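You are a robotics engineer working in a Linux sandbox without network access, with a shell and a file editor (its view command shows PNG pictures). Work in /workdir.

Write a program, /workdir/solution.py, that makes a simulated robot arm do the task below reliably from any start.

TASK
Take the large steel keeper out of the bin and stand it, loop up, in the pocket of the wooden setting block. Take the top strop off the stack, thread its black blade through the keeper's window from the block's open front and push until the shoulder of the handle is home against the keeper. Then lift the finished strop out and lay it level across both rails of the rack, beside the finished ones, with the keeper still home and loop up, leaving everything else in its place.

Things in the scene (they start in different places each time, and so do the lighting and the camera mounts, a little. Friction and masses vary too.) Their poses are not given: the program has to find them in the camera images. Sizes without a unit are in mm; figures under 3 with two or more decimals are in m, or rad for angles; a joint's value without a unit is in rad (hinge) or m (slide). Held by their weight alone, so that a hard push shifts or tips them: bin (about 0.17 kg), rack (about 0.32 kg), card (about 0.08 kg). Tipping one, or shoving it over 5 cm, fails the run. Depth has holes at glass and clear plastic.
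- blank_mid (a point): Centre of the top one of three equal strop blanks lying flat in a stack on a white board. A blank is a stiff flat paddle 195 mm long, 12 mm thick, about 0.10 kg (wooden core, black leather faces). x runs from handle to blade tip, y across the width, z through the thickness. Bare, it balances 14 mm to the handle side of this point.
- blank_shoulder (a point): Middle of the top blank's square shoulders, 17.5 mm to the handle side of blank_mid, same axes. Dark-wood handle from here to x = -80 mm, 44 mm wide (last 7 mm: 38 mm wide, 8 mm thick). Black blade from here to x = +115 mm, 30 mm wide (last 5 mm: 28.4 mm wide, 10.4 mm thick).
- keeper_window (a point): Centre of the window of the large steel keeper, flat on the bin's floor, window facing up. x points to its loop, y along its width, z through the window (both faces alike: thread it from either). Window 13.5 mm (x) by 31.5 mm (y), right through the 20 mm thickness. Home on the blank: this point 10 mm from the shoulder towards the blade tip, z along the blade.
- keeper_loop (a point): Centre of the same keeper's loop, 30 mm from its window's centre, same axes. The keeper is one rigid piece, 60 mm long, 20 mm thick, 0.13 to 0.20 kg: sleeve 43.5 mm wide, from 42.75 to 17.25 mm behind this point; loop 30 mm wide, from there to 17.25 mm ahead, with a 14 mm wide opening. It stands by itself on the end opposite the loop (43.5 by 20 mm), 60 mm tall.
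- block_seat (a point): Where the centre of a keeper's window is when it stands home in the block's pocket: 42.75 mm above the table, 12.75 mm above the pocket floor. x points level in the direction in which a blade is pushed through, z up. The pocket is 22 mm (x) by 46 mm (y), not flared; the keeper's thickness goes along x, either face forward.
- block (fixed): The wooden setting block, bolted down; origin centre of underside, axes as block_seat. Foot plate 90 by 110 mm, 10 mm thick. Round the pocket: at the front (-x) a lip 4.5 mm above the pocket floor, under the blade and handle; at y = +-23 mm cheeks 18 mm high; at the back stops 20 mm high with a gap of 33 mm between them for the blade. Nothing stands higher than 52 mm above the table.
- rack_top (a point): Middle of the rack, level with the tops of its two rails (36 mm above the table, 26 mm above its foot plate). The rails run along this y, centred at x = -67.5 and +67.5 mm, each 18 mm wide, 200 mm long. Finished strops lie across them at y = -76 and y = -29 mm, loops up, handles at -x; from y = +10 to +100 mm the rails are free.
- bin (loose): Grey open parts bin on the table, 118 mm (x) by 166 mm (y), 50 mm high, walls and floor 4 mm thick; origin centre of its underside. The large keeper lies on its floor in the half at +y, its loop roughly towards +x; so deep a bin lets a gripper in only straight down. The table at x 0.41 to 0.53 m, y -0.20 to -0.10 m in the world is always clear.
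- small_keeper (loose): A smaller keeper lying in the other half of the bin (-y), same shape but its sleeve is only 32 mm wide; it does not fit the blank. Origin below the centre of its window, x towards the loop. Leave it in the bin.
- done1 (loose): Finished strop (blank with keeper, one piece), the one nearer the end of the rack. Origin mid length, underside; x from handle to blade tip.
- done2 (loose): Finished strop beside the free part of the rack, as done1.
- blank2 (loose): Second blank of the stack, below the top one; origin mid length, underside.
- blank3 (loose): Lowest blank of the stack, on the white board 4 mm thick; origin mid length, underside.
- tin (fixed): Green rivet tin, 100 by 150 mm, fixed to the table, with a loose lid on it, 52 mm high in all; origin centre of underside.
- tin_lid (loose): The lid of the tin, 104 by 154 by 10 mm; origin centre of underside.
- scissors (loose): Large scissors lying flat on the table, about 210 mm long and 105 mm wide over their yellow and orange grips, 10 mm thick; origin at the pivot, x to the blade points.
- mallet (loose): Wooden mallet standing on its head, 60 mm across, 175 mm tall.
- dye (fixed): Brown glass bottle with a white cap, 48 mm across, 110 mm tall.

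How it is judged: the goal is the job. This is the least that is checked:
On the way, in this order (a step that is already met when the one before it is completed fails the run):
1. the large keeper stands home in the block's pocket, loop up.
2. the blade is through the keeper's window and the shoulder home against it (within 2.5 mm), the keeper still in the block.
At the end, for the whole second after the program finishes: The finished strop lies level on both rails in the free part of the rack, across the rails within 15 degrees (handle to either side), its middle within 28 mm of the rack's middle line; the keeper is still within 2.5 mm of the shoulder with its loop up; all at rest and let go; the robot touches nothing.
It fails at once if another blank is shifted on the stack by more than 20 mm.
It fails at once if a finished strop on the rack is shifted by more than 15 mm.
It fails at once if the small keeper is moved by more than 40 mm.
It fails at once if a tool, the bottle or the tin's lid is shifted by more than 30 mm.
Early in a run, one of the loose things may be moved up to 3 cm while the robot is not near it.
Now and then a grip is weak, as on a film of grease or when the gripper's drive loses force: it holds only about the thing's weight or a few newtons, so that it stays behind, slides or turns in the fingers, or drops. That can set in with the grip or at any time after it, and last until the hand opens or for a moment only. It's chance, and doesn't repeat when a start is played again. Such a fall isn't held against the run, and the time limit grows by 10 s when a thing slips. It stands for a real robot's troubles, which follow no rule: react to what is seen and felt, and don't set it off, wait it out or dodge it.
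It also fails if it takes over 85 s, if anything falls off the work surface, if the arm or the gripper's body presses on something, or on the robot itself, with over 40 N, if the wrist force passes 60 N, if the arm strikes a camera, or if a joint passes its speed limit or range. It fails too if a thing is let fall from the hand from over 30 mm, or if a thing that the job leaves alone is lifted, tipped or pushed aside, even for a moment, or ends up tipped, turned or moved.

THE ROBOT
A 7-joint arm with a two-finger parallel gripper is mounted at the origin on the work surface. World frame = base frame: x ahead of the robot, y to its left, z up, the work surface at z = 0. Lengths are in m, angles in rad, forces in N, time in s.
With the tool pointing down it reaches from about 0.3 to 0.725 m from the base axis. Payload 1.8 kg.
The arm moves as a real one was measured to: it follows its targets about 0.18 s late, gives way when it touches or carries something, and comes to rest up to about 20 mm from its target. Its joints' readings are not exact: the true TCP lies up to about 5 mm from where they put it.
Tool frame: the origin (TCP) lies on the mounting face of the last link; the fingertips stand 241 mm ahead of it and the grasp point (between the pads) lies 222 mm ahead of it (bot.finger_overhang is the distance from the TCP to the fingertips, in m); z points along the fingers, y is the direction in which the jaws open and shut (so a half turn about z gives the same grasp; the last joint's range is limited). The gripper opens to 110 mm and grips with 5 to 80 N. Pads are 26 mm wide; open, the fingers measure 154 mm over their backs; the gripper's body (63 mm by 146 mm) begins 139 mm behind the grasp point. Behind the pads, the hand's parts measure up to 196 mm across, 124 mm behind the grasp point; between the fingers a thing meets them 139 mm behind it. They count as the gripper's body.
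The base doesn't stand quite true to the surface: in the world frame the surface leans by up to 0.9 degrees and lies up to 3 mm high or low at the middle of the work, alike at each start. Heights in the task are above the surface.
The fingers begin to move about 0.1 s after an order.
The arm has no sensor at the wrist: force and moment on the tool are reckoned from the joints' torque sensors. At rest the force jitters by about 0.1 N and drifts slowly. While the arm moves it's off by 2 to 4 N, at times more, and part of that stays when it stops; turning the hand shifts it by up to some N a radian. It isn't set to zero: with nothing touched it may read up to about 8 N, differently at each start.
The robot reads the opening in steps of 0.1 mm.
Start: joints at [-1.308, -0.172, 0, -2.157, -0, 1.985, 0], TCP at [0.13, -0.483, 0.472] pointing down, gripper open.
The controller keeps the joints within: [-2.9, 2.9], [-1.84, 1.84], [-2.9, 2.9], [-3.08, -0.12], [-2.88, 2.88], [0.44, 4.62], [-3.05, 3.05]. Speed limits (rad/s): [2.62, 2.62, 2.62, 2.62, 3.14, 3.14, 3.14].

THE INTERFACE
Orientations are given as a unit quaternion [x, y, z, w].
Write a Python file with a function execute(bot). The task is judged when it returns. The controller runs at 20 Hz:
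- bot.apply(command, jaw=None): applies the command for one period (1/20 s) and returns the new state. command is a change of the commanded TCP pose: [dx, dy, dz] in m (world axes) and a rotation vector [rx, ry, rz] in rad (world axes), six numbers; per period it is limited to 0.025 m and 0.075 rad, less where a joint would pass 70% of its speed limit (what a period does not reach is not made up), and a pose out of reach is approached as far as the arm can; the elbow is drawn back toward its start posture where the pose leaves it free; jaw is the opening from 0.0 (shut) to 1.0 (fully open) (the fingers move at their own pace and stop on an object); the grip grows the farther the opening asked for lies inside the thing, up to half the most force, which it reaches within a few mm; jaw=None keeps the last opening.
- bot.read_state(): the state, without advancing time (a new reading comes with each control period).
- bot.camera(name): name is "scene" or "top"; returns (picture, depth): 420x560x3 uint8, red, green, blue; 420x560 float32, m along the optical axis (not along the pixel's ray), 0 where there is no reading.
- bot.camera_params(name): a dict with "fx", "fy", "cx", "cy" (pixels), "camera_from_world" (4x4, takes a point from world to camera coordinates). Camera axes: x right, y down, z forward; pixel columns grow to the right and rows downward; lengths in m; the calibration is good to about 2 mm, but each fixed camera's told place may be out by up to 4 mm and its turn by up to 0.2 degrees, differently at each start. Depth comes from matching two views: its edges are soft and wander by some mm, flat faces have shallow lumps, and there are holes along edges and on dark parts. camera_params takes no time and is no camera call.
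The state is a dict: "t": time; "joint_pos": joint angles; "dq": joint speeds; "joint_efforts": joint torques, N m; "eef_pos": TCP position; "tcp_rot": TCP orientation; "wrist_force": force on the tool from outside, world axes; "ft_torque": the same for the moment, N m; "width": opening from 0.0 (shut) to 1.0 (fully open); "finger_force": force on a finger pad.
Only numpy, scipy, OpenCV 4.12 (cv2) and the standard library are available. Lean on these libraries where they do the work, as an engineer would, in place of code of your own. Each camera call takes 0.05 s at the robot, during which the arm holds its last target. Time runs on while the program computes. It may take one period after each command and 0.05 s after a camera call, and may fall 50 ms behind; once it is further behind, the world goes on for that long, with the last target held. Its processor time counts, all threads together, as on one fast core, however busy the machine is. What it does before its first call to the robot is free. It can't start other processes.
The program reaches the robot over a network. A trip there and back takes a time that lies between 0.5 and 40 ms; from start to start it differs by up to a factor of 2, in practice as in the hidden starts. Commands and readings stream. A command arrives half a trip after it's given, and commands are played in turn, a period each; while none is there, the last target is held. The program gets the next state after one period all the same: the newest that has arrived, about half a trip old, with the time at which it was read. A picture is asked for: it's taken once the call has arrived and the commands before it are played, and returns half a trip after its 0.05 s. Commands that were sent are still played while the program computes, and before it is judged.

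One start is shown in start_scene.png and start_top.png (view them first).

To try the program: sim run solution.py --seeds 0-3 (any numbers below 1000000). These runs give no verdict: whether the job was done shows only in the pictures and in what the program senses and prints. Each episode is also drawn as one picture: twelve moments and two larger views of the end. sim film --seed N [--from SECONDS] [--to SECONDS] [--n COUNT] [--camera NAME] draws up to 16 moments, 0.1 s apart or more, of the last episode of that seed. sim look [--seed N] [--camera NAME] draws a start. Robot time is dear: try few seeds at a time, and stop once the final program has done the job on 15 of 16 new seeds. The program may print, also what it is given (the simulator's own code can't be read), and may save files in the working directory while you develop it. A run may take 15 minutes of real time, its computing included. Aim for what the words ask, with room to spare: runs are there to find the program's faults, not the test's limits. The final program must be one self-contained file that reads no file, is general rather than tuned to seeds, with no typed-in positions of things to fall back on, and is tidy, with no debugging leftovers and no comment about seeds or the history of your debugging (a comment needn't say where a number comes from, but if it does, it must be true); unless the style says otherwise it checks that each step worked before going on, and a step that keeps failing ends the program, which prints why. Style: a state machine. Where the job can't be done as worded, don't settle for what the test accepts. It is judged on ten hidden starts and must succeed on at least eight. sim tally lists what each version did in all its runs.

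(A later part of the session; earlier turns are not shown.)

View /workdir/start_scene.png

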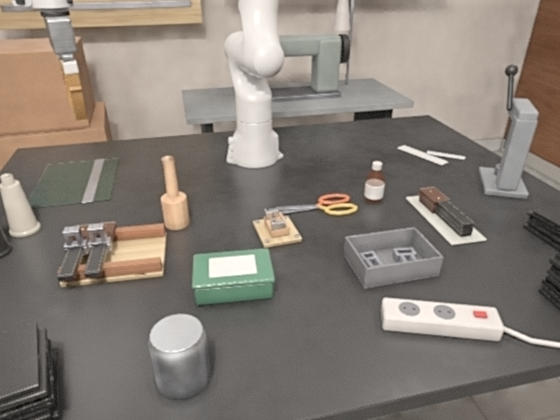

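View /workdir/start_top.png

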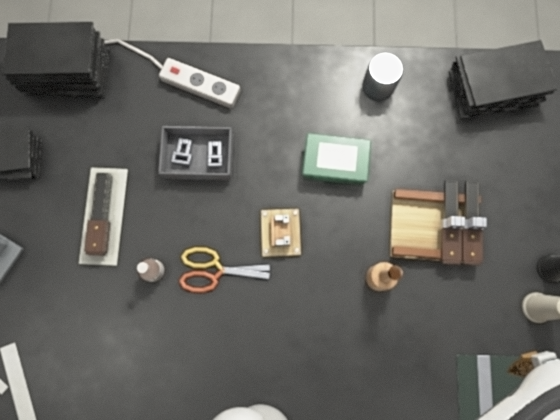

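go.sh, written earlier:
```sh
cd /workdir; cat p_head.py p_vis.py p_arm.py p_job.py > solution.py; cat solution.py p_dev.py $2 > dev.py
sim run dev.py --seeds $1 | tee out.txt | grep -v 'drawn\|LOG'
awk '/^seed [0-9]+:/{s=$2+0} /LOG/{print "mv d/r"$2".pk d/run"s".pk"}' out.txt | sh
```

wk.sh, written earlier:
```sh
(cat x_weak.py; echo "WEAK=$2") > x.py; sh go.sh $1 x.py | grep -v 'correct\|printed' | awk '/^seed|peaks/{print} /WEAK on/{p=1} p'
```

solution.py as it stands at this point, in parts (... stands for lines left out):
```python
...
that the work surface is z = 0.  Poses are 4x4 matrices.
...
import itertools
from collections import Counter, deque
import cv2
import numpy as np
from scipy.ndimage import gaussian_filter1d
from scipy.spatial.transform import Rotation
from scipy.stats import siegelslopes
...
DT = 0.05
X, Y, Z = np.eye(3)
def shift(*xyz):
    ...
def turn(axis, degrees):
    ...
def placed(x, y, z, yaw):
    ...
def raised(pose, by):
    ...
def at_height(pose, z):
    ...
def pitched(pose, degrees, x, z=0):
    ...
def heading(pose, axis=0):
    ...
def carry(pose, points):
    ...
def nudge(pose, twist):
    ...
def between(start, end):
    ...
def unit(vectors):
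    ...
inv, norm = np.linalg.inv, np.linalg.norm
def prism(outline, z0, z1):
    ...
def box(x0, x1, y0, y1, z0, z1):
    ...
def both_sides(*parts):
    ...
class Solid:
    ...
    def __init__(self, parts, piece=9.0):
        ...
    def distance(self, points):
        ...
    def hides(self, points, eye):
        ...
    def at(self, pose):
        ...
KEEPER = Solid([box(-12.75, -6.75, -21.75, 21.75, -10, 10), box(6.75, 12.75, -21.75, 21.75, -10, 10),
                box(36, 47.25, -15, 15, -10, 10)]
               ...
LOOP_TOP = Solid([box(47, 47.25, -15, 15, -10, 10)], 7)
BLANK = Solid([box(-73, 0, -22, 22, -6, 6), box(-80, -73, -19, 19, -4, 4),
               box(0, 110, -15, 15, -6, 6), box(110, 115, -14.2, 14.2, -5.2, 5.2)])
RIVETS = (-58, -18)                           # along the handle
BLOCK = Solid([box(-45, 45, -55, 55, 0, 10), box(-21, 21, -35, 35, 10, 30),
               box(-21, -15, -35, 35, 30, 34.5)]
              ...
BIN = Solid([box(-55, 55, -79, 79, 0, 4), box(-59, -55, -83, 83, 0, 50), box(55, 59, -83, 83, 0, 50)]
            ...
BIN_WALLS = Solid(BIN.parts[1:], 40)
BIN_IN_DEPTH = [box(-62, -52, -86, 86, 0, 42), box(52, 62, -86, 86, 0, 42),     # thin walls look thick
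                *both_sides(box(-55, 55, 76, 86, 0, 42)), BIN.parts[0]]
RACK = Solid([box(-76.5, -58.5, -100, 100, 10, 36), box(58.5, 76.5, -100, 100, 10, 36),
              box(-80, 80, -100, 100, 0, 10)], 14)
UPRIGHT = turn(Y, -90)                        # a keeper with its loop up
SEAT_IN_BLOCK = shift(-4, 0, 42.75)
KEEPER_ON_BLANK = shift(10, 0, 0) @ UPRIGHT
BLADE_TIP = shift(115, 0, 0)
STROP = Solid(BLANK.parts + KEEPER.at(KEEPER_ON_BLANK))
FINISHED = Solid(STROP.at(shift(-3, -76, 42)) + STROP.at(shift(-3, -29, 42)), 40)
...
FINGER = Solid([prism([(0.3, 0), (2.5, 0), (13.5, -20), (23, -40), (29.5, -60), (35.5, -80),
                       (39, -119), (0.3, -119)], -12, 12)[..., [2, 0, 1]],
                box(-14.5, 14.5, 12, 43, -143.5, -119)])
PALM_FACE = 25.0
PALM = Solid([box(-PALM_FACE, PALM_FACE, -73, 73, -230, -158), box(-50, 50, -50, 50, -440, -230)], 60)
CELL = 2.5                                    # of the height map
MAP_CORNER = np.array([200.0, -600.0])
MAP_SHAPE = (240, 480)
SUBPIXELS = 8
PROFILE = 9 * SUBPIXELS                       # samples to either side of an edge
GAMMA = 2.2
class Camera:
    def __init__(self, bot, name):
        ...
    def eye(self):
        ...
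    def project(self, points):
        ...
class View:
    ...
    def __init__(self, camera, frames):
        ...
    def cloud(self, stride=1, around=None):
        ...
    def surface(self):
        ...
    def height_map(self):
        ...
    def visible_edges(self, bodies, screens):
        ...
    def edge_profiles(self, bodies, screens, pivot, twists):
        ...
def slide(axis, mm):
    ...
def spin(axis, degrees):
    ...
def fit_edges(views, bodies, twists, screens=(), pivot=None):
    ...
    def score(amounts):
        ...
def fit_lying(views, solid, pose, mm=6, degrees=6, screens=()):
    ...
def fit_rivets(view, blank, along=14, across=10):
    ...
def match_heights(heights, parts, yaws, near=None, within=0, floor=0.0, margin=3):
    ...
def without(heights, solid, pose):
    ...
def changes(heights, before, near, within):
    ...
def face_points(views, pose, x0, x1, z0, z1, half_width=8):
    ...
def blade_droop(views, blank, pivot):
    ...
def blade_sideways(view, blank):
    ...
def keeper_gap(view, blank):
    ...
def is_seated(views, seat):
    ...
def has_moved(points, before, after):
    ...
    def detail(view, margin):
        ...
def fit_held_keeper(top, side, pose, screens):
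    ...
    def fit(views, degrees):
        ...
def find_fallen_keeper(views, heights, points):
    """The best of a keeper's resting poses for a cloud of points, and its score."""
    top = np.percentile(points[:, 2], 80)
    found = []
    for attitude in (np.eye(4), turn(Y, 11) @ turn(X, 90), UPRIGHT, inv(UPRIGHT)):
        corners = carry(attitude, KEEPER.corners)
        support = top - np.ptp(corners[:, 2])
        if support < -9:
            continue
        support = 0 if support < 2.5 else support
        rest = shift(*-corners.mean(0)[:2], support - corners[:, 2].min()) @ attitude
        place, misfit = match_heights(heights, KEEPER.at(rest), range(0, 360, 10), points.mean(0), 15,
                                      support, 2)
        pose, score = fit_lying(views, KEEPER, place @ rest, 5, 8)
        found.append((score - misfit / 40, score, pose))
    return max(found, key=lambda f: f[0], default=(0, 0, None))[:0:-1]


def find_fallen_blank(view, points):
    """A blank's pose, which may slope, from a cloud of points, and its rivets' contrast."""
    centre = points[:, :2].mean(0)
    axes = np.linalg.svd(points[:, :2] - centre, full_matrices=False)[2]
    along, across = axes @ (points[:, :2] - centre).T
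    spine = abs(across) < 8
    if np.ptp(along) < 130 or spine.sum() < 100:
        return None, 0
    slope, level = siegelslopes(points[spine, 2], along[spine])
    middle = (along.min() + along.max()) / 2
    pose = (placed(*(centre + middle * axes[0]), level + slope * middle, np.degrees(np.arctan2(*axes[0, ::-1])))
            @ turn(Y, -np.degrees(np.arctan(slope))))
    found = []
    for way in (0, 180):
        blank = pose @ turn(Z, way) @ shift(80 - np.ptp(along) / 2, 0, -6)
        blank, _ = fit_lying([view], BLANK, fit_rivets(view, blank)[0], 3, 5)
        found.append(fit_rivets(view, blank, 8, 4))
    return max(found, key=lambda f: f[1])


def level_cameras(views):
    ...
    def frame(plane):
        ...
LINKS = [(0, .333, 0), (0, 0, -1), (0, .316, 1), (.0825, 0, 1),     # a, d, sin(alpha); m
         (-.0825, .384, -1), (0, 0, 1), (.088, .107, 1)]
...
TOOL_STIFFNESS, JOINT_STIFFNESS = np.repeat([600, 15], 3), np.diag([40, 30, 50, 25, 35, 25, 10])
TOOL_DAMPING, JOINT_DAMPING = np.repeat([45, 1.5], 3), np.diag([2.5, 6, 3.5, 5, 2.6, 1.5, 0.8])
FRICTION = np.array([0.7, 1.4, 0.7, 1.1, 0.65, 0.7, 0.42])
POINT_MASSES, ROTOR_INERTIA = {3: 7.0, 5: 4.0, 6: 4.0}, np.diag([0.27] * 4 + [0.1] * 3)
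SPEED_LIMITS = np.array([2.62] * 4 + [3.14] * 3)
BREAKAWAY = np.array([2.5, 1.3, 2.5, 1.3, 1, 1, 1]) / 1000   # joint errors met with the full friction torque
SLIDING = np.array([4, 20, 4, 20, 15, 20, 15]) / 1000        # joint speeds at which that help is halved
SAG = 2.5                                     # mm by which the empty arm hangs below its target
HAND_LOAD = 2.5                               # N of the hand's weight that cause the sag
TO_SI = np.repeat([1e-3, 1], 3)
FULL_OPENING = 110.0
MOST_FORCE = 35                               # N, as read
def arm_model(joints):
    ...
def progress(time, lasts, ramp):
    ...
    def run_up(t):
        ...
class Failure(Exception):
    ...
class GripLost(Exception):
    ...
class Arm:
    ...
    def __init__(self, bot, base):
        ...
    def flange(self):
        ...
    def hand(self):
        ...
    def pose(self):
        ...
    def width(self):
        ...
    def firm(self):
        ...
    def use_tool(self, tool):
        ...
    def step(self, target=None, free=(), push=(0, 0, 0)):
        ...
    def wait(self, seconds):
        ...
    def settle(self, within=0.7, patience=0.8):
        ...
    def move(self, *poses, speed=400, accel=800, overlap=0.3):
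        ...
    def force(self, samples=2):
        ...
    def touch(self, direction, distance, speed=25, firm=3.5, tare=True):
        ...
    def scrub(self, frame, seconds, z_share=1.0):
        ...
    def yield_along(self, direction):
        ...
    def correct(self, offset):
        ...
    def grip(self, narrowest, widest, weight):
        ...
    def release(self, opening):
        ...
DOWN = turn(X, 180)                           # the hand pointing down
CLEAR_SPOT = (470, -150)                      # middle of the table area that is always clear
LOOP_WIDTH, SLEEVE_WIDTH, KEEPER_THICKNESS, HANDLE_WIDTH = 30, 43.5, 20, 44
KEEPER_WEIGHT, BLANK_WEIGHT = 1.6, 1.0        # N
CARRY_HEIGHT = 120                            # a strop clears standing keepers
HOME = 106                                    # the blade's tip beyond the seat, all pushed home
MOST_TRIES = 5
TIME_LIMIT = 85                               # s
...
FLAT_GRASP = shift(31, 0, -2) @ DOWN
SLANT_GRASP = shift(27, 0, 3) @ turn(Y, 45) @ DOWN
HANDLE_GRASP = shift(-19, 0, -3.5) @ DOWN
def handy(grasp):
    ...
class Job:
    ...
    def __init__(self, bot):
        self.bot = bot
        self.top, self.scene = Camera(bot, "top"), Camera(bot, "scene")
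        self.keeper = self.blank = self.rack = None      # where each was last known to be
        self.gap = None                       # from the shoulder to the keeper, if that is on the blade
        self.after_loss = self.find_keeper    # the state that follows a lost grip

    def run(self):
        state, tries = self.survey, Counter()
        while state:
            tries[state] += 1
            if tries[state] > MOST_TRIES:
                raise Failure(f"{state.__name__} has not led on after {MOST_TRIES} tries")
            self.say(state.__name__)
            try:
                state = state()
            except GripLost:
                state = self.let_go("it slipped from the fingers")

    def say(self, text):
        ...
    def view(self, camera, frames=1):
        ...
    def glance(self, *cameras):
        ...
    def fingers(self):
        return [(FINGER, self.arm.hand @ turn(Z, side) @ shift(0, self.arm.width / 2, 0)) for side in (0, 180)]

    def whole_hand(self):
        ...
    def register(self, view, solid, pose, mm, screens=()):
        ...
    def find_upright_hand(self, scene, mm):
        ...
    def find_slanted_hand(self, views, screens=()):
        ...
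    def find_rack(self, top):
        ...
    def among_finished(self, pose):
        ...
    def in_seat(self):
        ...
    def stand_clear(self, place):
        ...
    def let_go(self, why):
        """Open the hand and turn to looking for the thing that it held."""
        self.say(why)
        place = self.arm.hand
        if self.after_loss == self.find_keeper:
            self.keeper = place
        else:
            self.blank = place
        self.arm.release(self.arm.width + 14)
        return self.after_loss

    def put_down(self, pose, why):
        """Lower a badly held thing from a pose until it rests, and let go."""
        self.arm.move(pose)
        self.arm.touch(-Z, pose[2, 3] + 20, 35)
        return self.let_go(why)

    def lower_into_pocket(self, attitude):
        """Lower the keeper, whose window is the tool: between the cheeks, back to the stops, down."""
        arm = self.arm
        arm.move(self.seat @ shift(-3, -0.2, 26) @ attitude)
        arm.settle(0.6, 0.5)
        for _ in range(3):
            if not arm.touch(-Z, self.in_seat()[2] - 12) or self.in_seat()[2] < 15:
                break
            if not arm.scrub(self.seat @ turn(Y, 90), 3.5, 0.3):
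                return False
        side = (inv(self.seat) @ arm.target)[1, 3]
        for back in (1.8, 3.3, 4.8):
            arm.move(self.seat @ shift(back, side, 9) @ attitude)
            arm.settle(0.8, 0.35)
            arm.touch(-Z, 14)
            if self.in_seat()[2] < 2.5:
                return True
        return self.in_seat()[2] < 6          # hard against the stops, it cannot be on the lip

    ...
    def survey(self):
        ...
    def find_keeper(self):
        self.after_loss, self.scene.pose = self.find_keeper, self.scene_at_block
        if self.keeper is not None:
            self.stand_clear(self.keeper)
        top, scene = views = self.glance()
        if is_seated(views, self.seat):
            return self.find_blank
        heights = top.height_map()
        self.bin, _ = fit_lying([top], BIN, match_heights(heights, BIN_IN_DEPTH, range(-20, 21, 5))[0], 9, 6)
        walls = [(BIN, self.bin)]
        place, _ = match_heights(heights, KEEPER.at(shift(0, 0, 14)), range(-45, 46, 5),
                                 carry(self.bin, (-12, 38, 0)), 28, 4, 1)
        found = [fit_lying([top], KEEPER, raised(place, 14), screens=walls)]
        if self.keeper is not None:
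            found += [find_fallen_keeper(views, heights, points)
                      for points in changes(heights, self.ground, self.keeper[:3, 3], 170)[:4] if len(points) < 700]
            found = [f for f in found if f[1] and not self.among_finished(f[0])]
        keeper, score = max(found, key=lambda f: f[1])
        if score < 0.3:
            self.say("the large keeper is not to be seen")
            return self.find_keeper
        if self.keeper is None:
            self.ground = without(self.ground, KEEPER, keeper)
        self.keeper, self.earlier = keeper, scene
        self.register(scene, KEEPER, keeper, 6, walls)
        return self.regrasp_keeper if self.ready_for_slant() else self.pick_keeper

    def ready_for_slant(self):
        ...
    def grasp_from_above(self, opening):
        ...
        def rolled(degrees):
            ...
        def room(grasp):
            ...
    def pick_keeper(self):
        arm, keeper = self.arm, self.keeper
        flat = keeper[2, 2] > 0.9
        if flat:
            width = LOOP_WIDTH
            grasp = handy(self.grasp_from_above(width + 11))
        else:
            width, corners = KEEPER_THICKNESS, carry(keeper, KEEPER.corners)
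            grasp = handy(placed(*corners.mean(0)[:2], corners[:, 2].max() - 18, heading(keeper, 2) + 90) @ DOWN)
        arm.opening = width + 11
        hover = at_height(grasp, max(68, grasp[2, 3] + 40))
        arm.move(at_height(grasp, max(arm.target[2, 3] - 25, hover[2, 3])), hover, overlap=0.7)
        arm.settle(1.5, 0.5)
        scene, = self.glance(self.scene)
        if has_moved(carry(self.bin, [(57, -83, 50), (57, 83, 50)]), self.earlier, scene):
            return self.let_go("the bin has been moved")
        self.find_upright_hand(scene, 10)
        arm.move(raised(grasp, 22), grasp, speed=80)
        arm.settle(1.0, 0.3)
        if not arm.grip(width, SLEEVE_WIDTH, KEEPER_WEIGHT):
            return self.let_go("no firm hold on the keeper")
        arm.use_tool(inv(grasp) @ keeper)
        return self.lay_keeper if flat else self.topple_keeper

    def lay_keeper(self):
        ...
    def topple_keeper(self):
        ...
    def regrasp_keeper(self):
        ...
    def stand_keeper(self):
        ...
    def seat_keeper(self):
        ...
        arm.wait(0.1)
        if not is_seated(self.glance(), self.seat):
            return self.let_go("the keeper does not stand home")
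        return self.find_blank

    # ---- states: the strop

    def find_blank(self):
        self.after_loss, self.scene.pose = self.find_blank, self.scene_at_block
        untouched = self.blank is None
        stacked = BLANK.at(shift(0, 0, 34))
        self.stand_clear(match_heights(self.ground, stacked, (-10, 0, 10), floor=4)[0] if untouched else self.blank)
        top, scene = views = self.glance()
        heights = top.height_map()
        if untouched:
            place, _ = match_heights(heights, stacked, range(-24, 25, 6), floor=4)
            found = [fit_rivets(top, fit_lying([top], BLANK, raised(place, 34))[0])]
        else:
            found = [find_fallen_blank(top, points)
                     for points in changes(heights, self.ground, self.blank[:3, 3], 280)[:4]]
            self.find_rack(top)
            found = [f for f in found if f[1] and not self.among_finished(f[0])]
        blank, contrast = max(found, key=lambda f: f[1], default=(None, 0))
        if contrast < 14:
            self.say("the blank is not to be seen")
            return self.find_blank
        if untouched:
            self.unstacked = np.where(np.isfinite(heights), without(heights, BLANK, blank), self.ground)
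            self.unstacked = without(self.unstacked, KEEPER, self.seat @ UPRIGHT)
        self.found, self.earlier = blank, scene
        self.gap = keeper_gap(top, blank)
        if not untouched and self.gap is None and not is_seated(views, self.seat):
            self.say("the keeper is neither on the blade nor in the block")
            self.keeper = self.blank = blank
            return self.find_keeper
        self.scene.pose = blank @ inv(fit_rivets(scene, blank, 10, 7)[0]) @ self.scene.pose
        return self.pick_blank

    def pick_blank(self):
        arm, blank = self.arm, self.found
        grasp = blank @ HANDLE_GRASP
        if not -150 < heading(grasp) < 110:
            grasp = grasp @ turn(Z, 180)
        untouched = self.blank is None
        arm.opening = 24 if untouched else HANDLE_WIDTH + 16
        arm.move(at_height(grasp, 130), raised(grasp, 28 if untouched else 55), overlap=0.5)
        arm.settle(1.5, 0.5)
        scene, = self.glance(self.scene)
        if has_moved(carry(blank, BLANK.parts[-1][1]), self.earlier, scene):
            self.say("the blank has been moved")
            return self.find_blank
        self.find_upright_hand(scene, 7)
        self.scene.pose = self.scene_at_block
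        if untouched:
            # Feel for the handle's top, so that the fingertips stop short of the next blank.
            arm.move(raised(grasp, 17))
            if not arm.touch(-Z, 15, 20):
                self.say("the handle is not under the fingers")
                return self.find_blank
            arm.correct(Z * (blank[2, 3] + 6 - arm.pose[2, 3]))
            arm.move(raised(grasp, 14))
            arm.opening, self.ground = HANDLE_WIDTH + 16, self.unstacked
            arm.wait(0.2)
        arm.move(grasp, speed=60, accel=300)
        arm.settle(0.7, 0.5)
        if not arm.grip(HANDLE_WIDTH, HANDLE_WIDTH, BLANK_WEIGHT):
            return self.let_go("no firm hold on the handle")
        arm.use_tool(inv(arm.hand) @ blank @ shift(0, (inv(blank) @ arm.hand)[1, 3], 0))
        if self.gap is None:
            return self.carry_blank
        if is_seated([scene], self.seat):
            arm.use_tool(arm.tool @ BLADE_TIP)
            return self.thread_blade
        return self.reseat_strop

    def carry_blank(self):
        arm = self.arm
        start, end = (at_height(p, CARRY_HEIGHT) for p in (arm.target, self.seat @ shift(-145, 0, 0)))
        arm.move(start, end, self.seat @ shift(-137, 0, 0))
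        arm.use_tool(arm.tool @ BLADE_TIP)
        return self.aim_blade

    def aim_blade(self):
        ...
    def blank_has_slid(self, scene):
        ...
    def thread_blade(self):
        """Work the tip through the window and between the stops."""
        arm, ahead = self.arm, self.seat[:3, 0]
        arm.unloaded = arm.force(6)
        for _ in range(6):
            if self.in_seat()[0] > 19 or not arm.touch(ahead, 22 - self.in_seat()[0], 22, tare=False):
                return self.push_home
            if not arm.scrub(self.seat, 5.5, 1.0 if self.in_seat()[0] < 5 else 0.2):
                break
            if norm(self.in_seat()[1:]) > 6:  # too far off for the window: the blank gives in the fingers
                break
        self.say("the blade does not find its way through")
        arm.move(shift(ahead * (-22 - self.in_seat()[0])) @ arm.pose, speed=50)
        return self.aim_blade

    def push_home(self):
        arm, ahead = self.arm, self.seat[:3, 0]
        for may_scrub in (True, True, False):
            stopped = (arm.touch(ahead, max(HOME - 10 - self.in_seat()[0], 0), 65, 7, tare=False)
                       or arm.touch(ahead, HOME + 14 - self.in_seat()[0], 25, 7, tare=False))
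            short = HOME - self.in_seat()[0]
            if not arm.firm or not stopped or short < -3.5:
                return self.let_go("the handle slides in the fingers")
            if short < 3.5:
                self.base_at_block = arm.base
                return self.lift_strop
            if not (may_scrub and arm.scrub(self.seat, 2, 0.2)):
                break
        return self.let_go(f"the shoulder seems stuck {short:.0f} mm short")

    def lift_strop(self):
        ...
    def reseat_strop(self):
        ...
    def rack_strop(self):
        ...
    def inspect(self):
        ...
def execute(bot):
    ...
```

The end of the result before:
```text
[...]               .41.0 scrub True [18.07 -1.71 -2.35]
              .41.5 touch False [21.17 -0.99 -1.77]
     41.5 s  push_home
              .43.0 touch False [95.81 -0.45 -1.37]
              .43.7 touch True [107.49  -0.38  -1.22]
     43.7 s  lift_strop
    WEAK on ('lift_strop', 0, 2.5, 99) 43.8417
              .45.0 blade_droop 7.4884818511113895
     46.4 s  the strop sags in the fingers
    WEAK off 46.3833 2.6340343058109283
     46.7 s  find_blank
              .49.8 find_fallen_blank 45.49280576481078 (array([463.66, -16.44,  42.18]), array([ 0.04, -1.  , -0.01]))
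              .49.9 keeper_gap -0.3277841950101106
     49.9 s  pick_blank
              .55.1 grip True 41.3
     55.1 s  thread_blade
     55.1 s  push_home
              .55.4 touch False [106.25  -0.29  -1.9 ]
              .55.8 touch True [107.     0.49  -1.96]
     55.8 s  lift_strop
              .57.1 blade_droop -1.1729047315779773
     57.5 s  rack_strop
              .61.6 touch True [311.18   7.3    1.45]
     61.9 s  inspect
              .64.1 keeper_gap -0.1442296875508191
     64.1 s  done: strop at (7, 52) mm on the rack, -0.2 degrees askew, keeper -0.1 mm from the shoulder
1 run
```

```bash
cd /workdir; python3 - <<'E'
s=open('p_job.py').read()
s=s.replace('''        self.say("the blade does not find its way through")
        arm.move(shift(ahead * (-22 - self.in_seat()[0])) @ arm.pose, speed=50)
        return self.aim_blade
''','''        return self.back_out("the blade does not find its way through")
''')
s=s.replace('''        return self.let_go(f"the shoulder seems stuck {short:.0f} mm short")
''','''        retreat = self.let_go if short < 25 else self.back_out     # farther out, a loose blank would tip
        return retreat(f"the shoulder seems stuck {short:.0f} mm short")
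''')
s=s.replace('''    def lower_into_pocket(''','''    def back_out(self, why):
        """Draw the blade, whose tip is the tool, back out of the keeper."""
        self.say(why)
        self.arm.move(shift(self.seat[:3, 0] * (-22 - self.in_seat()[0])) @ self.arm.pose, speed=50)
        return self.aim_blade

    def lower_into_pocket(''')
s=s.replace("arm.touch(-Z, 14)","arm.touch(-Z, 17)")
s=s.replace('''        self.keeper = self.blank = self.rack = None      # where each was last known to be
''','''        self.arm = None
        self.block = self.seat = self.bin = self.rack = None
        self.keeper = self.blank = None       # where each was last known to be
        self.on_stack = True                  # the blank has not been touched
''').replace('''        self.after_loss = self.find_keeper    # the state that follows a lost grip
''','''        self.ground = None                    # the height map, less the things that have been taken
        self.unstacked = None                 # what it becomes once the blank is taken
        self.earlier = None                   # the scene camera's view before the hand set out
        self.scene_at_block = self.base_at_block = None     # the calibration that holds near the block
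        self.after_loss = self.find_keeper    # the state that follows a lost grip
''')
a=s.index('    def find_blank');b=s.index('    def carry_blank')
t=s[a:b]
t=t.replace('''        untouched = self.blank is None
        stacked = BLANK.at(shift(0, 0, 34))
        self.stand_clear(match_heights(self.ground, stacked, (-10, 0, 10), floor=4)[0] if untouched else self.blank)
''','''        stacked = BLANK.at(shift(0, 0, 34))
        if self.blank is None:
            self.blank, _ = match_heights(self.ground, stacked, (-10, 0, 10), floor=4)
        self.stand_clear(self.blank)
''').replace("        untouched = self.blank is None\n","").replace("untouched","self.on_stack").replace("self.found","self.blank")
t=t.replace("self.keeper = self.blank = blank","self.keeper = blank")
t=t.replace('''            arm.opening, self.ground = HANDLE_WIDTH + 16, self.unstacked
            arm.wait(0.2)
''','''            arm.opening = HANDLE_WIDTH + 16
            arm.wait(0.2)
''')
t=t.replace('''            return self.let_go("no firm hold on the handle")
''','''            return self.let_go("no firm hold on the handle")
        if self.on_stack:
            self.on_stack, self.ground = False, self.unstacked
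''')
s=s[:a]+t+s[b:]
s=s.replace("# the blank has not been touched","# the blank has not been held yet")
open('p_job.py','w').write(s)
E
sed -n '/def find_blank/,/def carry_blank/p' p_job.py;  sh wk.sh 24 "('thread_blade',0.2,2.2,99)"; awk 'length>110{print FILENAME": "FNR": "length}' p_head.py p_vis.py p_arm.py p_job.py; python3 -m pyflakes solution.py
```

```text
    def find_blank(self):
        self.after_loss, self.scene.pose = self.find_blank, self.scene_at_block
        stacked = BLANK.at(shift(0, 0, 34))
        if self.blank is None:
            self.blank, _ = match_heights(self.ground, stacked, (-10, 0, 10), floor=4)
        self.stand_clear(self.blank)
        top, scene = views = self.glance()
        heights = top.height_map()
        if self.on_stack:
            place, _ = match_heights(heights, stacked, range(-24, 25, 6), floor=4)
            found = [fit_rivets(top, fit_lying([top], BLANK, raised(place, 34))[0])]
        else:
            found = [find_fallen_blank(top, points)
                     for points in changes(heights, self.ground, self.blank[:3, 3], 280)[:4]]
            self.find_rack(top)
            found = [f for f in found if f[1] and not self.among_finished(f[0])]
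        blank, contrast = max(found, key=lambda f: f[1], default=(None, 0))
        if contrast < 14:
            self.say("the blank is not to be seen")
            return self.find_blank
        if self.on_stack:
            self.unstacked = np.where(np.isfinite(heights), without(heights, BLANK, blank), self.ground)
            self.unstacked = without(self.unstacked, KEEPER, self.seat @ UPRIGHT)
        self.blank, self.earlier = blank, scene
        self.gap = keeper_gap(top, blank)
        if not self.on_stack and self.gap is None and not is_seated(views, self.seat):
            self.say("the keeper is neither on the blade nor in the block")
            self.keeper = blank
            return self.find_keeper
        self.scene.pose = blank @ inv(fit_rivets(scene, blank, 10, 7)[0]) @ self.scene.pose
        return self.pick_blank

    def pick_blank(self):
        arm, blank = self.arm, self.blank
        grasp = blank @ HANDLE_GRASP
        if not -150 < heading(grasp) < 110:
            grasp = grasp @ turn(Z, 180)
        arm.opening = 24 if self.on_stack else HANDLE_WIDTH + 16
        arm.move(at_height(grasp, 130), raised(grasp, 28 if self.on_stack else 55), overlap=0.5)
        arm.settle(1.5, 0.5)
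        scene, = self.glance(self.scene)
        if has_moved(carry(blank, BLANK.parts[-1][1]), self.earlier, scene):
            self.say("the blank has been moved")
            return self.find_blank
        self.find_upright_hand(scene, 7)
        self.scene.pose = self.scene_at_block
        if self.on_stack:
            # Feel for the handle's top, so that the fingertips stop short of the next blank.
            arm.move(raised(grasp, 17))
            if not arm.touch(-Z, 15, 20):
                self.say("the handle is not under the fingers")
                return self.find_blank
            arm.correct(Z * (blank[2, 3] + 6 - arm.pose[2, 3]))
            arm.move(raised(grasp, 14))
            arm.opening = HANDLE_WIDTH + 16
            arm.wait(0.2)
        arm.move(grasp, speed=60, accel=300)
        arm.settle(0.7, 0.5)
        if not arm.grip(HANDLE_WIDTH, HANDLE_WIDTH, BLANK_WEIGHT):
            return self.let_go("no firm hold on the handle")
        if self.on_stack:
            self.on_stack, self.ground = False, self.unstacked
        arm.use_tool(inv(arm.hand) @ blank @ shift(0, (inv(blank) @ arm.hand)[1, 3], 0))
        if self.gap is None:
            return self.carry_blank
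        if is_seated([scene], self.seat):
            arm.use_tool(arm.tool @ BLADE_TIP)
            return self.thread_blade
        return self.reseat_strop

    def carry_blank(self):
seed 24: ran (83.01 s, 1.38 s of it while the program computed)
  peaks (forces smoothed over 0.04 s; joint_speed as a share of its limit): {'wrist_N': 9.23, 'joint_speed': 0.53}
    WEAK on ('thread_blade', 0.2, 2.2, 99) 37.775
              .38.6 touch True [-12.85   0.22  -0.51]
              .41.9 scrub True [-12.03  -2.59  -2.86]
              .42.1 touch True [-11.99  -2.06  -3.19]
              .44.2 scrub True [-11.17  -4.71   1.04]
              .44.5 touch True [-10.94  -5.53   0.64]
              .46.6 scrub True [-10.06  -6.93   4.32]
     46.6 s  the blade does not find its way through
     47.1 s  aim_blade
              .48.2 blade_droop 4.597612038803383
              .49.3 blade_droop 0.12522800948428084
     49.8 s  thread_blade
              .51.4 touch True [-1.59 -0.06 -0.06]
              .53.5 scrub True [-0.74 -2.2   3.59]
              .54.9 touch False [21.41 -2.41  3.21]
     54.9 s  push_home
              .56.3 touch False [98.07 -2.61  3.1 ]
              .57.1 touch True [109.65  -2.17   2.94]
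     57.1 s  the handle slides in the fingers
    WEAK off 57.1083 2.1290510147809982
     57.5 s  find_blank
              .60.5 find_fallen_blank 39.69063958206971 (array([459.54,   0.2 ,  42.28]), array([-0.  , -1.  ,  0.02]))
              .60.5 find_fallen_blank 0 None
              .60.6 keeper_gap 1.667805507860285
     60.6 s  pick_blank
     63.6 s  the blank has been moved
     63.6 s  find_blank
              .66.6 find_fallen_blank 41.09002144507622 (array([459.36,   0.37,  41.86]), array([-0., -1., -0.]))
              .66.6 find_fallen_blank 0 None
              .66.6 find_fallen_blank 0 None
              .66.7 keeper_gap 0.7815861628422329
     66.7 s  pick_blank
              .71.8 grip True 41.3
     71.8 s  thread_blade
     71.8 s  push_home
              .72.1 touch False [104.94  -2.37  -1.31]
              .72.6 touch True [105.77  -1.07  -1.63]
     72.6 s  lift_strop
              .74.0 blade_droop -0.4957918275391386
     74.4 s  rack_strop
              .78.6 touch True [-461.88   47.83    0.85]
     79.0 s  inspect
              .81.5 keeper_gap -0.6504345032482775
     81.5 s  done: strop at (8, 53) mm on the rack, 0.0 degrees askew, keeper -0.7 mm from the shoulder
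1 run
p_vis.py: 423: 112
p_job.py: 67: 111
p_job.py: 203: 116
p_job.py: 246: 113
```

```bash
cd /workdir; python3 - <<'E'
s=open('p_job.py').read()
def rep(a,b):
    global s
    assert s.count(a)==1,a
    s=s.replace(a,b)
rep('''        state, tries = self.survey, Counter()
        while state:
            tries[state] += 1
            if tries[state] > MOST_TRIES:''','''        state = self.survey
        while state:
            self.tries[state] += 1
            if self.tries[state] > MOST_TRIES:''')
rep('''        self.arm = None
''','''        self.arm = None
        self.tries = Counter()                # how often each state has been entered
''')
rep('''        if has_moved(carry(self.bin, [(57, -83, 50), (57, 83, 50)]), self.earlier, scene):
''','''        rim = carry(self.bin, [(57, -83, 50), (57, 83, 50)])
        if self.tries[self.pick_keeper] == 1 and has_moved(rim, self.earlier, scene):
''')
rep('''        if has_moved(carry(blank, BLANK.parts[-1][1]), self.earlier, scene):
''','''        tip = carry(blank, BLANK.parts[-1][1])
        if self.tries[self.pick_blank] == 1 and has_moved(tip, self.earlier, scene):
''')
rep('''        return [(FINGER, self.arm.hand @ turn(Z, side) @ shift(0, self.arm.width / 2, 0)) for side in (0, 180)]
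''','''        out = shift(0, self.arm.width / 2, 0)
        return [(FINGER, self.arm.hand @ turn(Z, side) @ out) for side in (0, 180)]
''')
rep('''            found += [find_fallen_keeper(views, heights, points)
                      for points in changes(heights, self.ground, self.keeper[:3, 3], 170)[:4] if len(points) < 700]
''','''            clouds = changes(heights, self.ground, self.keeper[:3, 3], 170)[:4]
            found += [find_fallen_keeper(views, heights, points) for points in clouds if len(points) < 700]
''')
rep('''            grasp = handy(placed(*corners.mean(0)[:2], corners[:, 2].max() - 18, heading(keeper, 2) + 90) @ DOWN)
''','''            crown = placed(*corners.mean(0)[:2], corners[:, 2].max(), heading(keeper, 2) + 90)
            grasp = handy(raised(crown, -18) @ DOWN)
''')
open('p_job.py','w').write(s)
s=open('p_vis.py').read()
rep('''    pose = (placed(*(centre + middle * axes[0]), level + slope * middle, np.degrees(np.arctan2(*axes[0, ::-1])))
            @ turn(Y, -np.degrees(np.arctan(slope))))
''','''    yaw, rise = np.degrees([np.arctan2(*axes[0, ::-1]), np.arctan(slope)])
    pose = placed(*(centre + middle * axes[0]), level + slope * middle, yaw) @ turn(Y, -rise)
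''')
rep('''        found.append((score - misfit / 40, score, pose))
    return max(found, key=lambda f: f[0], default=(0, 0, None))[:0:-1]
''','''        found.append((score - misfit / 40, pose, score))
    return max(found, key=lambda f: f[0], default=(0, None, 0))[1:]
''')
open('p_vis.py','w').write(s)
E
cat p_head.py p_vis.py p_arm.py p_job.py > solution.py; grep -n -B3 -A1 '^# -----' solution.py | head -60; sim run solution.py --seeds 100-103 | tee f1.txt
```

```text
22-X, Y, Z = np.eye(3)
23-
24-
25:# ------------------------------------------------------------------ geometry
26-
--
82-inv, norm = np.linalg.inv, np.linalg.norm
83-
84-
85:# -------------------------------------------------------------- solid models
86-
--
174-PALM = Solid([box(-PALM_FACE, PALM_FACE, -73, 73, -230, -158), box(-50, 50, -50, 50, -440, -230)], 60)
175-
176-
177:# -------------------------------------------------------------------- vision
178-
--
531-    return inv(frame(common))
532-
533-
534:# ----------------------------------------------------------------------- arm
535-
--
780-        self.wait(0.35)
781-
782-
783:# ----------------------------------------------------------------------- job
784-
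seed 100: ran (52.19 s, 0.75 s of it while the program computed)
  peaks (forces smoothed over 0.04 s; joint_speed as a share of its limit): {'wrist_N': 8.85, 'joint_speed': 0.53}
  printed:
      0.0 s  survey
      0.6 s  find_keeper
      0.9 s  pick_keeper
      6.0 s  lay_keeper
     11.0 s  regrasp_keeper
     15.0 s  stand_keeper
     17.9 s  seat_keeper
     23.6 s  find_blank
     26.2 s  pick_blank
     32.4 s  carry_blank
     35.8 s  aim_blade
     37.4 s  thread_blade
     40.4 s  push_home
     42.6 s  lift_strop
     44.0 s  rack_strop
     48.7 s  inspect
     50.9 s  done: strop at (10, 57) mm on the rack, -0.3 degrees askew, keeper -0.1 mm from the shoulder
seed 101: ran (52.22 s, 0.75 s of it while the program computed)
  peaks (forces smoothed over 0.04 s; joint_speed as a share of its limit): {'wrist_N': 8.05, 'joint_speed': 0.53}
  printed:
      0.0 s  survey
      0.6 s  find_keeper
      0.8 s  pick_keeper
      6.6 s  lay_keeper
     12.1 s  regrasp_keeper
     15.7 s  stand_keeper
     18.7 s  seat_keeper
     24.4 s  find_blank
     27.2 s  pick_blank
     32.7 s  carry_blank
     36.3 s  aim_blade
     37.6 s  thread_blade
     40.3 s  push_home
     42.5 s  lift_strop
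     43.8 s  rack_strop
     48.4 s  inspect
     50.9 s  done: strop at (3, 48) mm on the rack, 0.7 degrees askew, keeper 0.4 mm from the shoulder
seed 102: ran (52.17 s, 0.75 s of it while the program computed)
  peaks (forces smoothed over 0.04 s; joint_speed as a share of its limit): {'wrist_N': 9.13, 'joint_speed': 0.53}
  printed:
      0.0 s  survey
      0.6 s  find_keeper
      0.9 s  pick_keeper
      6.1 s  lay_keeper
     11.2 s  regrasp_keeper
     15.2 s  stand_keeper
     18.0 s  seat_keeper
     23.7 s  find_blank
     26.4 s  pick_blank
     32.0 s  carry_blank
     35.5 s  aim_blade
     36.9 s  thread_blade
     39.7 s  push_home
     41.9 s  lift_strop
     43.2 s  rack_strop
     48.3 s  inspect
     50.9 s  done: strop at (3, 50) mm on the rack, 0.9 degrees askew, keeper -0.0 mm from the shoulder
seed 103: ran (53.16 s, 0.72 s of it while the program computed)
  peaks (forces smoothed over 0.04 s; joint_speed as a share of its limit): {'wrist_N': 8.95, 'joint_speed': 0.58}
  printed:
      0.0 s  survey
      0.5 s  find_keeper
      0.8 s  pick_keeper
      6.0 s  lay_keeper
     11.5 s  regrasp_keeper
     15.4 s  stand_keeper
     18.4 s  seat_keeper
     24.0 s  find_blank
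     26.8 s  pick_blank
     33.0 s  carry_blank
     36.3 s  aim_blade
     37.8 s  thread_blade
     41.4 s  push_home
     43.5 s  lift_strop
     45.3 s  rack_strop
     49.7 s  inspect
     51.9 s  done: strop at (4, 56) mm on the rack, 1.0 degrees askew, keeper 0.3 mm from the shoulder
seed 100 drawn, picture: /workdir/pics/film_52_100.png
seed 101 drawn, picture: /workdir/pics/film_52_101.png
seed 102 drawn, picture: /workdir/pics/film_52_102.png
seed 103 drawn, picture: /workdir/pics/film_52_103.png
4 run
```

View /workdir/pics/film_52_100.png

```bash
cd /workdir; sim tally | tail -3; python3 -c "
import cv2;print(cv2.imread('pics/film_52_100.png').shape)"
```

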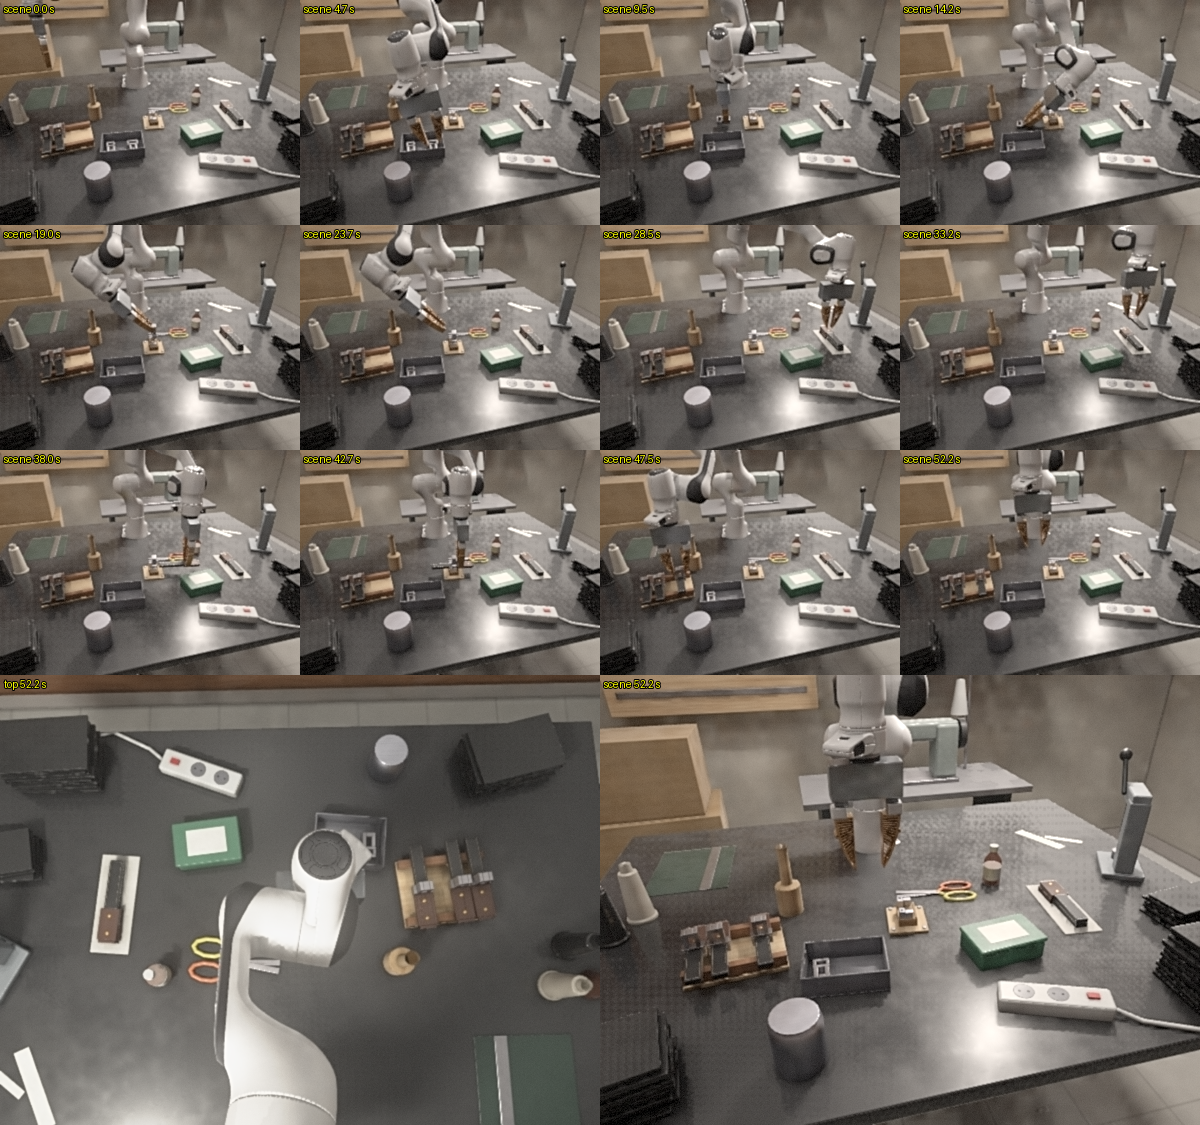

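```text
version 21, dev.py: 1 runs, on seeds 22; peak wrist force 10 N, highest fall 0 mm, largest shift of a thing to be left alone 0 mm
version 22, dev.py: 1 runs, on seeds 24; peak wrist force 9 N, highest fall 2 mm, largest shift of a thing to be left alone 0 mm
version 23, solution.py as it stands: 4 runs, on seeds 100-103; peak wrist force 9 N, highest fall 2 mm, largest shift of a thing to be left alone 0 mm
(1125, 1200, 3)
```

```bash
cd /workdir; sim run solution.py --seeds 104-109 > f2.txt; grep -v printed f2.txt | grep -v ' s  [a-z_]*$'; sim tally | tail -1
```

```text
seed 104: ran (52.47 s, 0.7 s of it while the program computed)
  peaks (forces smoothed over 0.04 s; joint_speed as a share of its limit): {'wrist_N': 7.97, 'joint_speed': 0.55}
     51.2 s  done: strop at (8, 55) mm on the rack, 1.0 degrees askew, keeper -0.3 mm from the shoulder
seed 105: ran (32.99 s, 1.79 s of it while the program computed)
  peaks (forces smoothed over 0.04 s; joint_speed as a share of its limit): {'wrist_N': 19.78, 'joint_speed': 0.43}
      6.1 s  no firm hold on the keeper
     13.4 s  no firm hold on the keeper
     20.8 s  no firm hold on the keeper
     28.5 s  no firm hold on the keeper
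     31.7 s  the large keeper is not to be seen
     31.7 s  giving up: find_keeper has not led on after 5 tries
seed 106: ran (52.48 s, 0.74 s of it while the program computed)
  peaks (forces smoothed over 0.04 s; joint_speed as a share of its limit): {'wrist_N': 8.23, 'joint_speed': 0.53}
     36.6 s  the blank has slid -5 mm in the fingers
     51.2 s  done: strop at (10, 59) mm on the rack, -0.1 degrees askew, keeper -0.6 mm from the shoulder
seed 107: ran (54.34 s, 0.76 s of it while the program computed)
  peaks (forces smoothed over 0.04 s; joint_speed as a share of its limit): {'wrist_N': 9.1, 'joint_speed': 0.55}
     53.0 s  done: strop at (6, 48) mm on the rack, 0.1 degrees askew, keeper 0.6 mm from the shoulder
seed 108: ran (56.35 s, 0.72 s of it while the program computed)
  peaks (forces smoothed over 0.04 s; joint_speed as a share of its limit): {'wrist_N': 7.78, 'joint_speed': 0.53}
     39.1 s  the blank has slid 5 mm in the fingers
     55.0 s  done: strop at (3, 45) mm on the rack, -0.3 degrees askew, keeper -1.3 mm from the shoulder
seed 109: ran (52.43 s, 0.69 s of it while the program computed)
  peaks (forces smoothed over 0.04 s; joint_speed as a share of its limit): {'wrist_N': 6.78, 'joint_speed': 0.56}
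     51.1 s  done: strop at (7, 56) mm on the rack, 0.8 degrees askew, keeper -0.1 mm from the shoulder
seed 104 drawn, picture: /workdir/pics/film_58_104.png
seed 105 drawn, picture: /workdir/pics/film_58_105.png
seed 106 drawn, picture: /workdir/pics/film_58_106.png
seed 107 drawn, picture: /workdir/pics/film_58_107.png
seed 108 drawn, picture: /workdir/pics/film_58_108.png
seed 109 drawn, picture: /workdir/pics/film_58_109.png
6 run
version 23, solution.py as it stands: 10 runs, on seeds 100-109; peak wrist force 20 N, highest fall 2 mm, largest shift of a thing to be left alone 338 mm
```

View /workdir/pics/film_58_105.png

```bash
cd /workdir; sh go.sh 105; cat show.py tv.py
```

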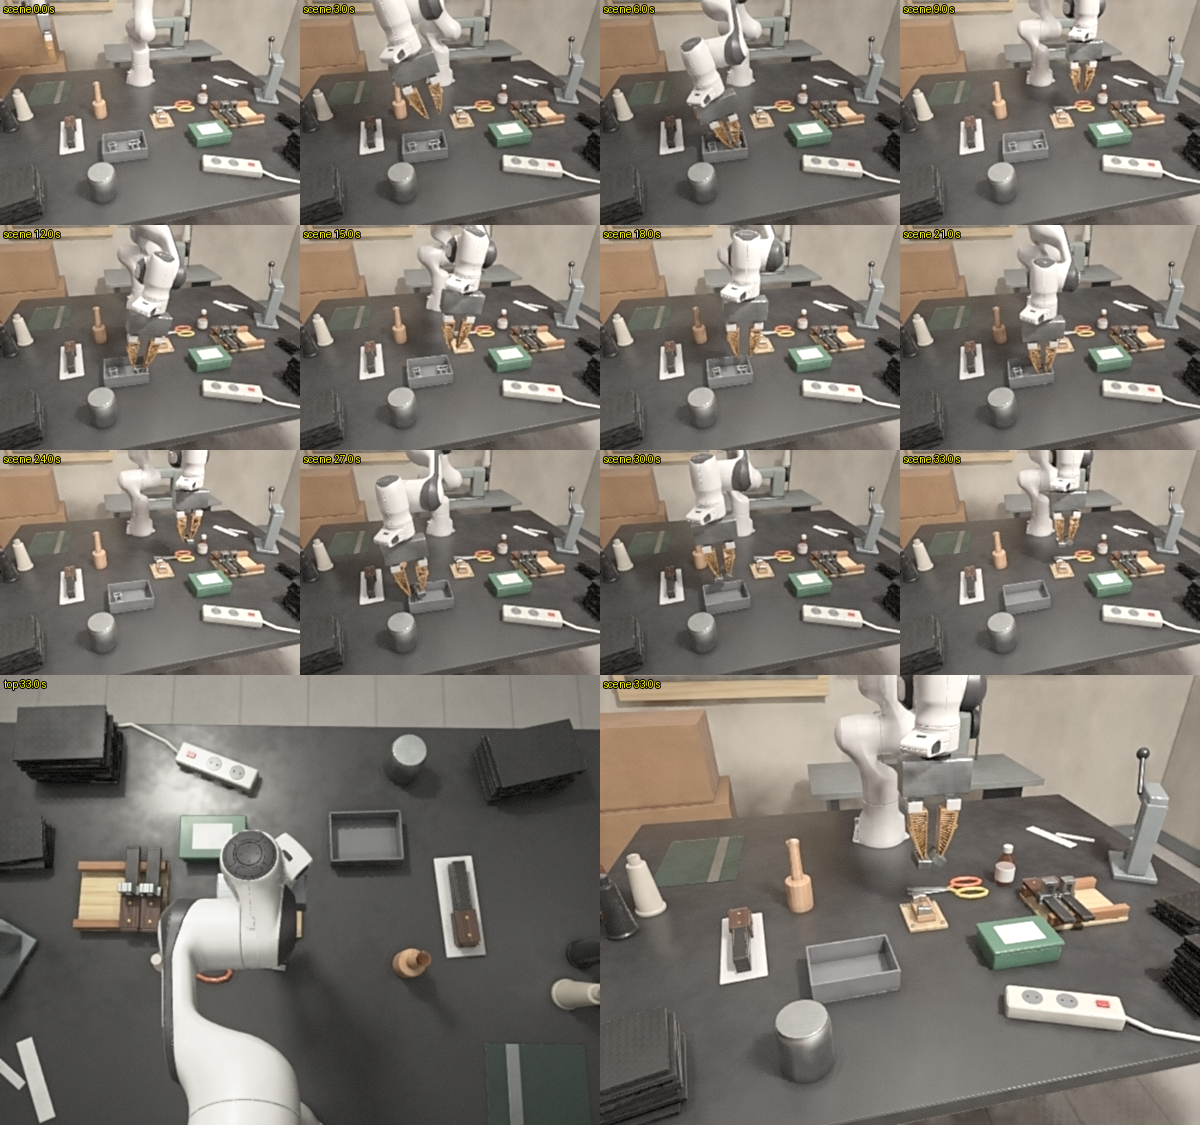

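```text
seed 105: ran (38.15 s, 1.82 s of it while the program computed)
  peaks (forces smoothed over 0.04 s; joint_speed as a share of its limit): {'wrist_N': 21.42, 'joint_speed': 0.51}
  printed:
      0.0 s  survey
      0.6 s  find_keeper
      0.9 s  pick_keeper
              .4.1 correct [13.76  5.   -0.3 ]
              .6.1 grip False 14.3
      6.1 s  no firm hold on the keeper
      6.5 s  find_keeper
              .9.2 find_fallen_keeper 0.30787304043769836 (array([ 673.95, -140.4 ,   10.  ]), array([0., 0., 1.]))
      9.2 s  pick_keeper
              .11.7 correct [ 7.87 -0.87 -0.25]
              .13.6 grip False 14.4
     13.6 s  no firm hold on the keeper
     14.0 s  find_keeper
              .16.7 find_fallen_keeper 0.3963632881641388 (array([ 640.47, -154.92,   10.  ]), array([0., 0., 1.]))
              .16.7 find_fallen_keeper 0.32121989130973816 (array([ 630.82, -130.04,   19.22]), array([0., 0., 1.]))
              .16.8 find_fallen_keeper 0.32507428526878357 (array([ 625.4 , -236.21,   13.25]), array([0., 0., 1.]))
              .16.8 find_fallen_keeper 0.23679743707180023 (array([ 604.29, -242.09,   22.68]), array([0., 0., 1.]))
     16.8 s  pick_keeper
              .19.4 correct [-8.23  0.73 -0.31]
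              .21.4 grip False 14.3
     21.4 s  no firm hold on the keeper
     21.7 s  find_keeper
              .24.5 find_fallen_keeper 0.37443292140960693 (array([ 644.24, -152.76,   14.54]), array([0., 0., 1.]))
              .24.5 find_fallen_keeper 0.27891239523887634 (array([ 676.25, -265.96,   28.56]), array([0., 0., 1.]))
              .24.6 find_fallen_keeper 0.3047138750553131 (array([ 632.23, -244.05,   13.08]), array([0., 0., 1.]))
              .24.6 find_fallen_keeper 0.1750277280807495 (array([ 606.9 , -232.6 ,   24.81]), array([0., 0., 1.]))
     24.6 s  pick_keeper
              .26.9 correct [-0.28  3.31  0.33]
              .28.9 grip False 14.3
     28.9 s  no firm hold on the keeper
     29.2 s  find_keeper
              .31.8 find_fallen_keeper 0.23998750746250153 (array([ 664.51, -261.7 ,   27.56]), array([0., 0., 1.]))
              .31.8 find_fallen_keeper 0.4233103394508362 (array([ 651.85, -153.73,   10.  ]), array([0., 0., 1.]))
              .32.0 find_fallen_keeper 0.1591923087835312 (array([ 608.19, -184.61,   23.78]), array([-0.19,  0.98,  0.  ]))
              .32.0 find_fallen_keeper 0.2938968241214752 (array([ 641.94, -130.07,   25.43]), array([0., 0., 1.]))
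     32.0 s  pick_keeper
              .34.5 correct [ 0.06 -1.54 -0.55]
              .36.5 grip False 14.3
     36.5 s  no firm hold on the keeper
     36.8 s  giving up: find_keeper has not led on after 5 tries
1 run
import sys
from tv import *
from u import plot
def load(s):
    D=pickle.load(open(f'd/run{s}.pk','rb'));return D
def gv(D,k,pose=None):
    n,fr,t,p=D['V'][k];c=Camera(B(D),n);c.pose=p if pose is None else pose;v=View(c,fr);v.t=t;return v
def sol(l):return [(globals()[a],p) for a,p in l if a in globals()]
def tile(ims,fn,n=6):
    ims=ims+[ims[0]*0]*(-len(ims)%n);cv2.imwrite(fn,np.vstack([np.hstack(ims[i:i+n]) for i in range(0,len(ims),n)]))
def fits(D,sel=lambda f,t:True,S=330):
    ims=[]
    for f in D['F']:
        for k,p in f['v']:
            v=gv(D,k,p)
            if not sel(f,v.t):continue
            n=f['b'][0][0];im=draw(v,[(a,f['r'][0]@q) for a,q in sol(f['b'])],sol(f['s']),{'KEEPER':24,'BLOCK':34}.get(n,50),S);cv2.putText(im,'%.1f %s %.2f'%(v.t,n,f['r'][1]),(3,14),0,.5,(0,255,255));ims.append(im)
    return ims
if __name__=='__main__':
    D=load(sys.argv[1]);a,b=map(float,sys.argv[2:4]) if len(sys.argv)>2 else (0,999)
    L=[l for l in D['L'] if a<l['t']<b];g=lambda k:np.array([l[k] for l in L]);e=np.array([between(l['exp'],l['pose']) for l in L]);h=g('hand')[:,:3,3]
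    plot('a.png',g('t'),[('hand',h-h[0]*[1,1,0]),('err',e[:,:3].clip(-5,5)),('rot',(e[:,3:]*57).clip(-1.5,1.5)),('F',g('wrist_force')),('w,ff',np.c_[g('width')*110,g('finger_force')])],h=190)
    ims=fits(D,lambda f,t:a<t<b)
    if ims:tile(ims,'b.png')
def seatof(D):return D['F'][1]['r'][0]@D['F'][1]['b'][0][1]@SEAT_IN_BLOCK
def scr(s,a,b):
    D=load(s);S=seatof(D);L=[l for l in D['L'] if a<l['t']<b];g=lambda k:np.array([l[k] for l in L]);F=g('wrist_force')@S[:3,:3]
    plot('t.png',g('t'),[('pos %d'%s,(inv(S)@g('pose'))[:,:3,3].clip(-12,6)),('F',F-F[:8].mean(0))],h=220);return cv2.imread('t.png')
import time,pickle
exec(open('p_head.py').read()+open('p_vis.py').read())
np.set_printoptions(precision=2,suppress=True,linewidth=200)
class B:
    def __init__(s,D):s.D=D
    def camera_params(s,n):return s.D[n+'_p']
def ps(p):return np.r_[p[:3,3],heading(p)]
def draw(v,bodies,screens=(),r=40,S=400,c=None):
    e,o=v.visible_edges(bodies,screens);px=v.camera.project(e)
    c=(px.reshape(-1,2).mean(0) if c is None else v.camera.project(c));s=S/2/r
    M=np.array([[s,0,S/2-s*c[0]],[0,s,S/2-s*c[1]]]);im=cv2.warpAffine(v.image,M,(S,S),flags=cv2.INTER_CUBIC).clip(0,255).astype(np.uint8)[...,::-1].copy()
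    for (a,b),k in zip((px-c)*s+S/2,o):
        a,b=a*.7+b*.3,a*.3+b*.7;cv2.line(im,tuple(np.int32(a*16).tolist()),tuple(np.int32(b*16).tolist()),(0,0,255) if k else (0,220,0),1,cv2.LINE_AA,4)
    return im
def rectv(v,pose,ur,vr,s=5):
    u,w=np.meshgrid(np.arange(*ur,1/s),np.arange(*vr,1/s));return cv2.remap(v.image,np.float32(v.camera.project(carry(pose,np.stack([u,w,0*u],-1)))),None,cv2.INTER_CUBIC)
```

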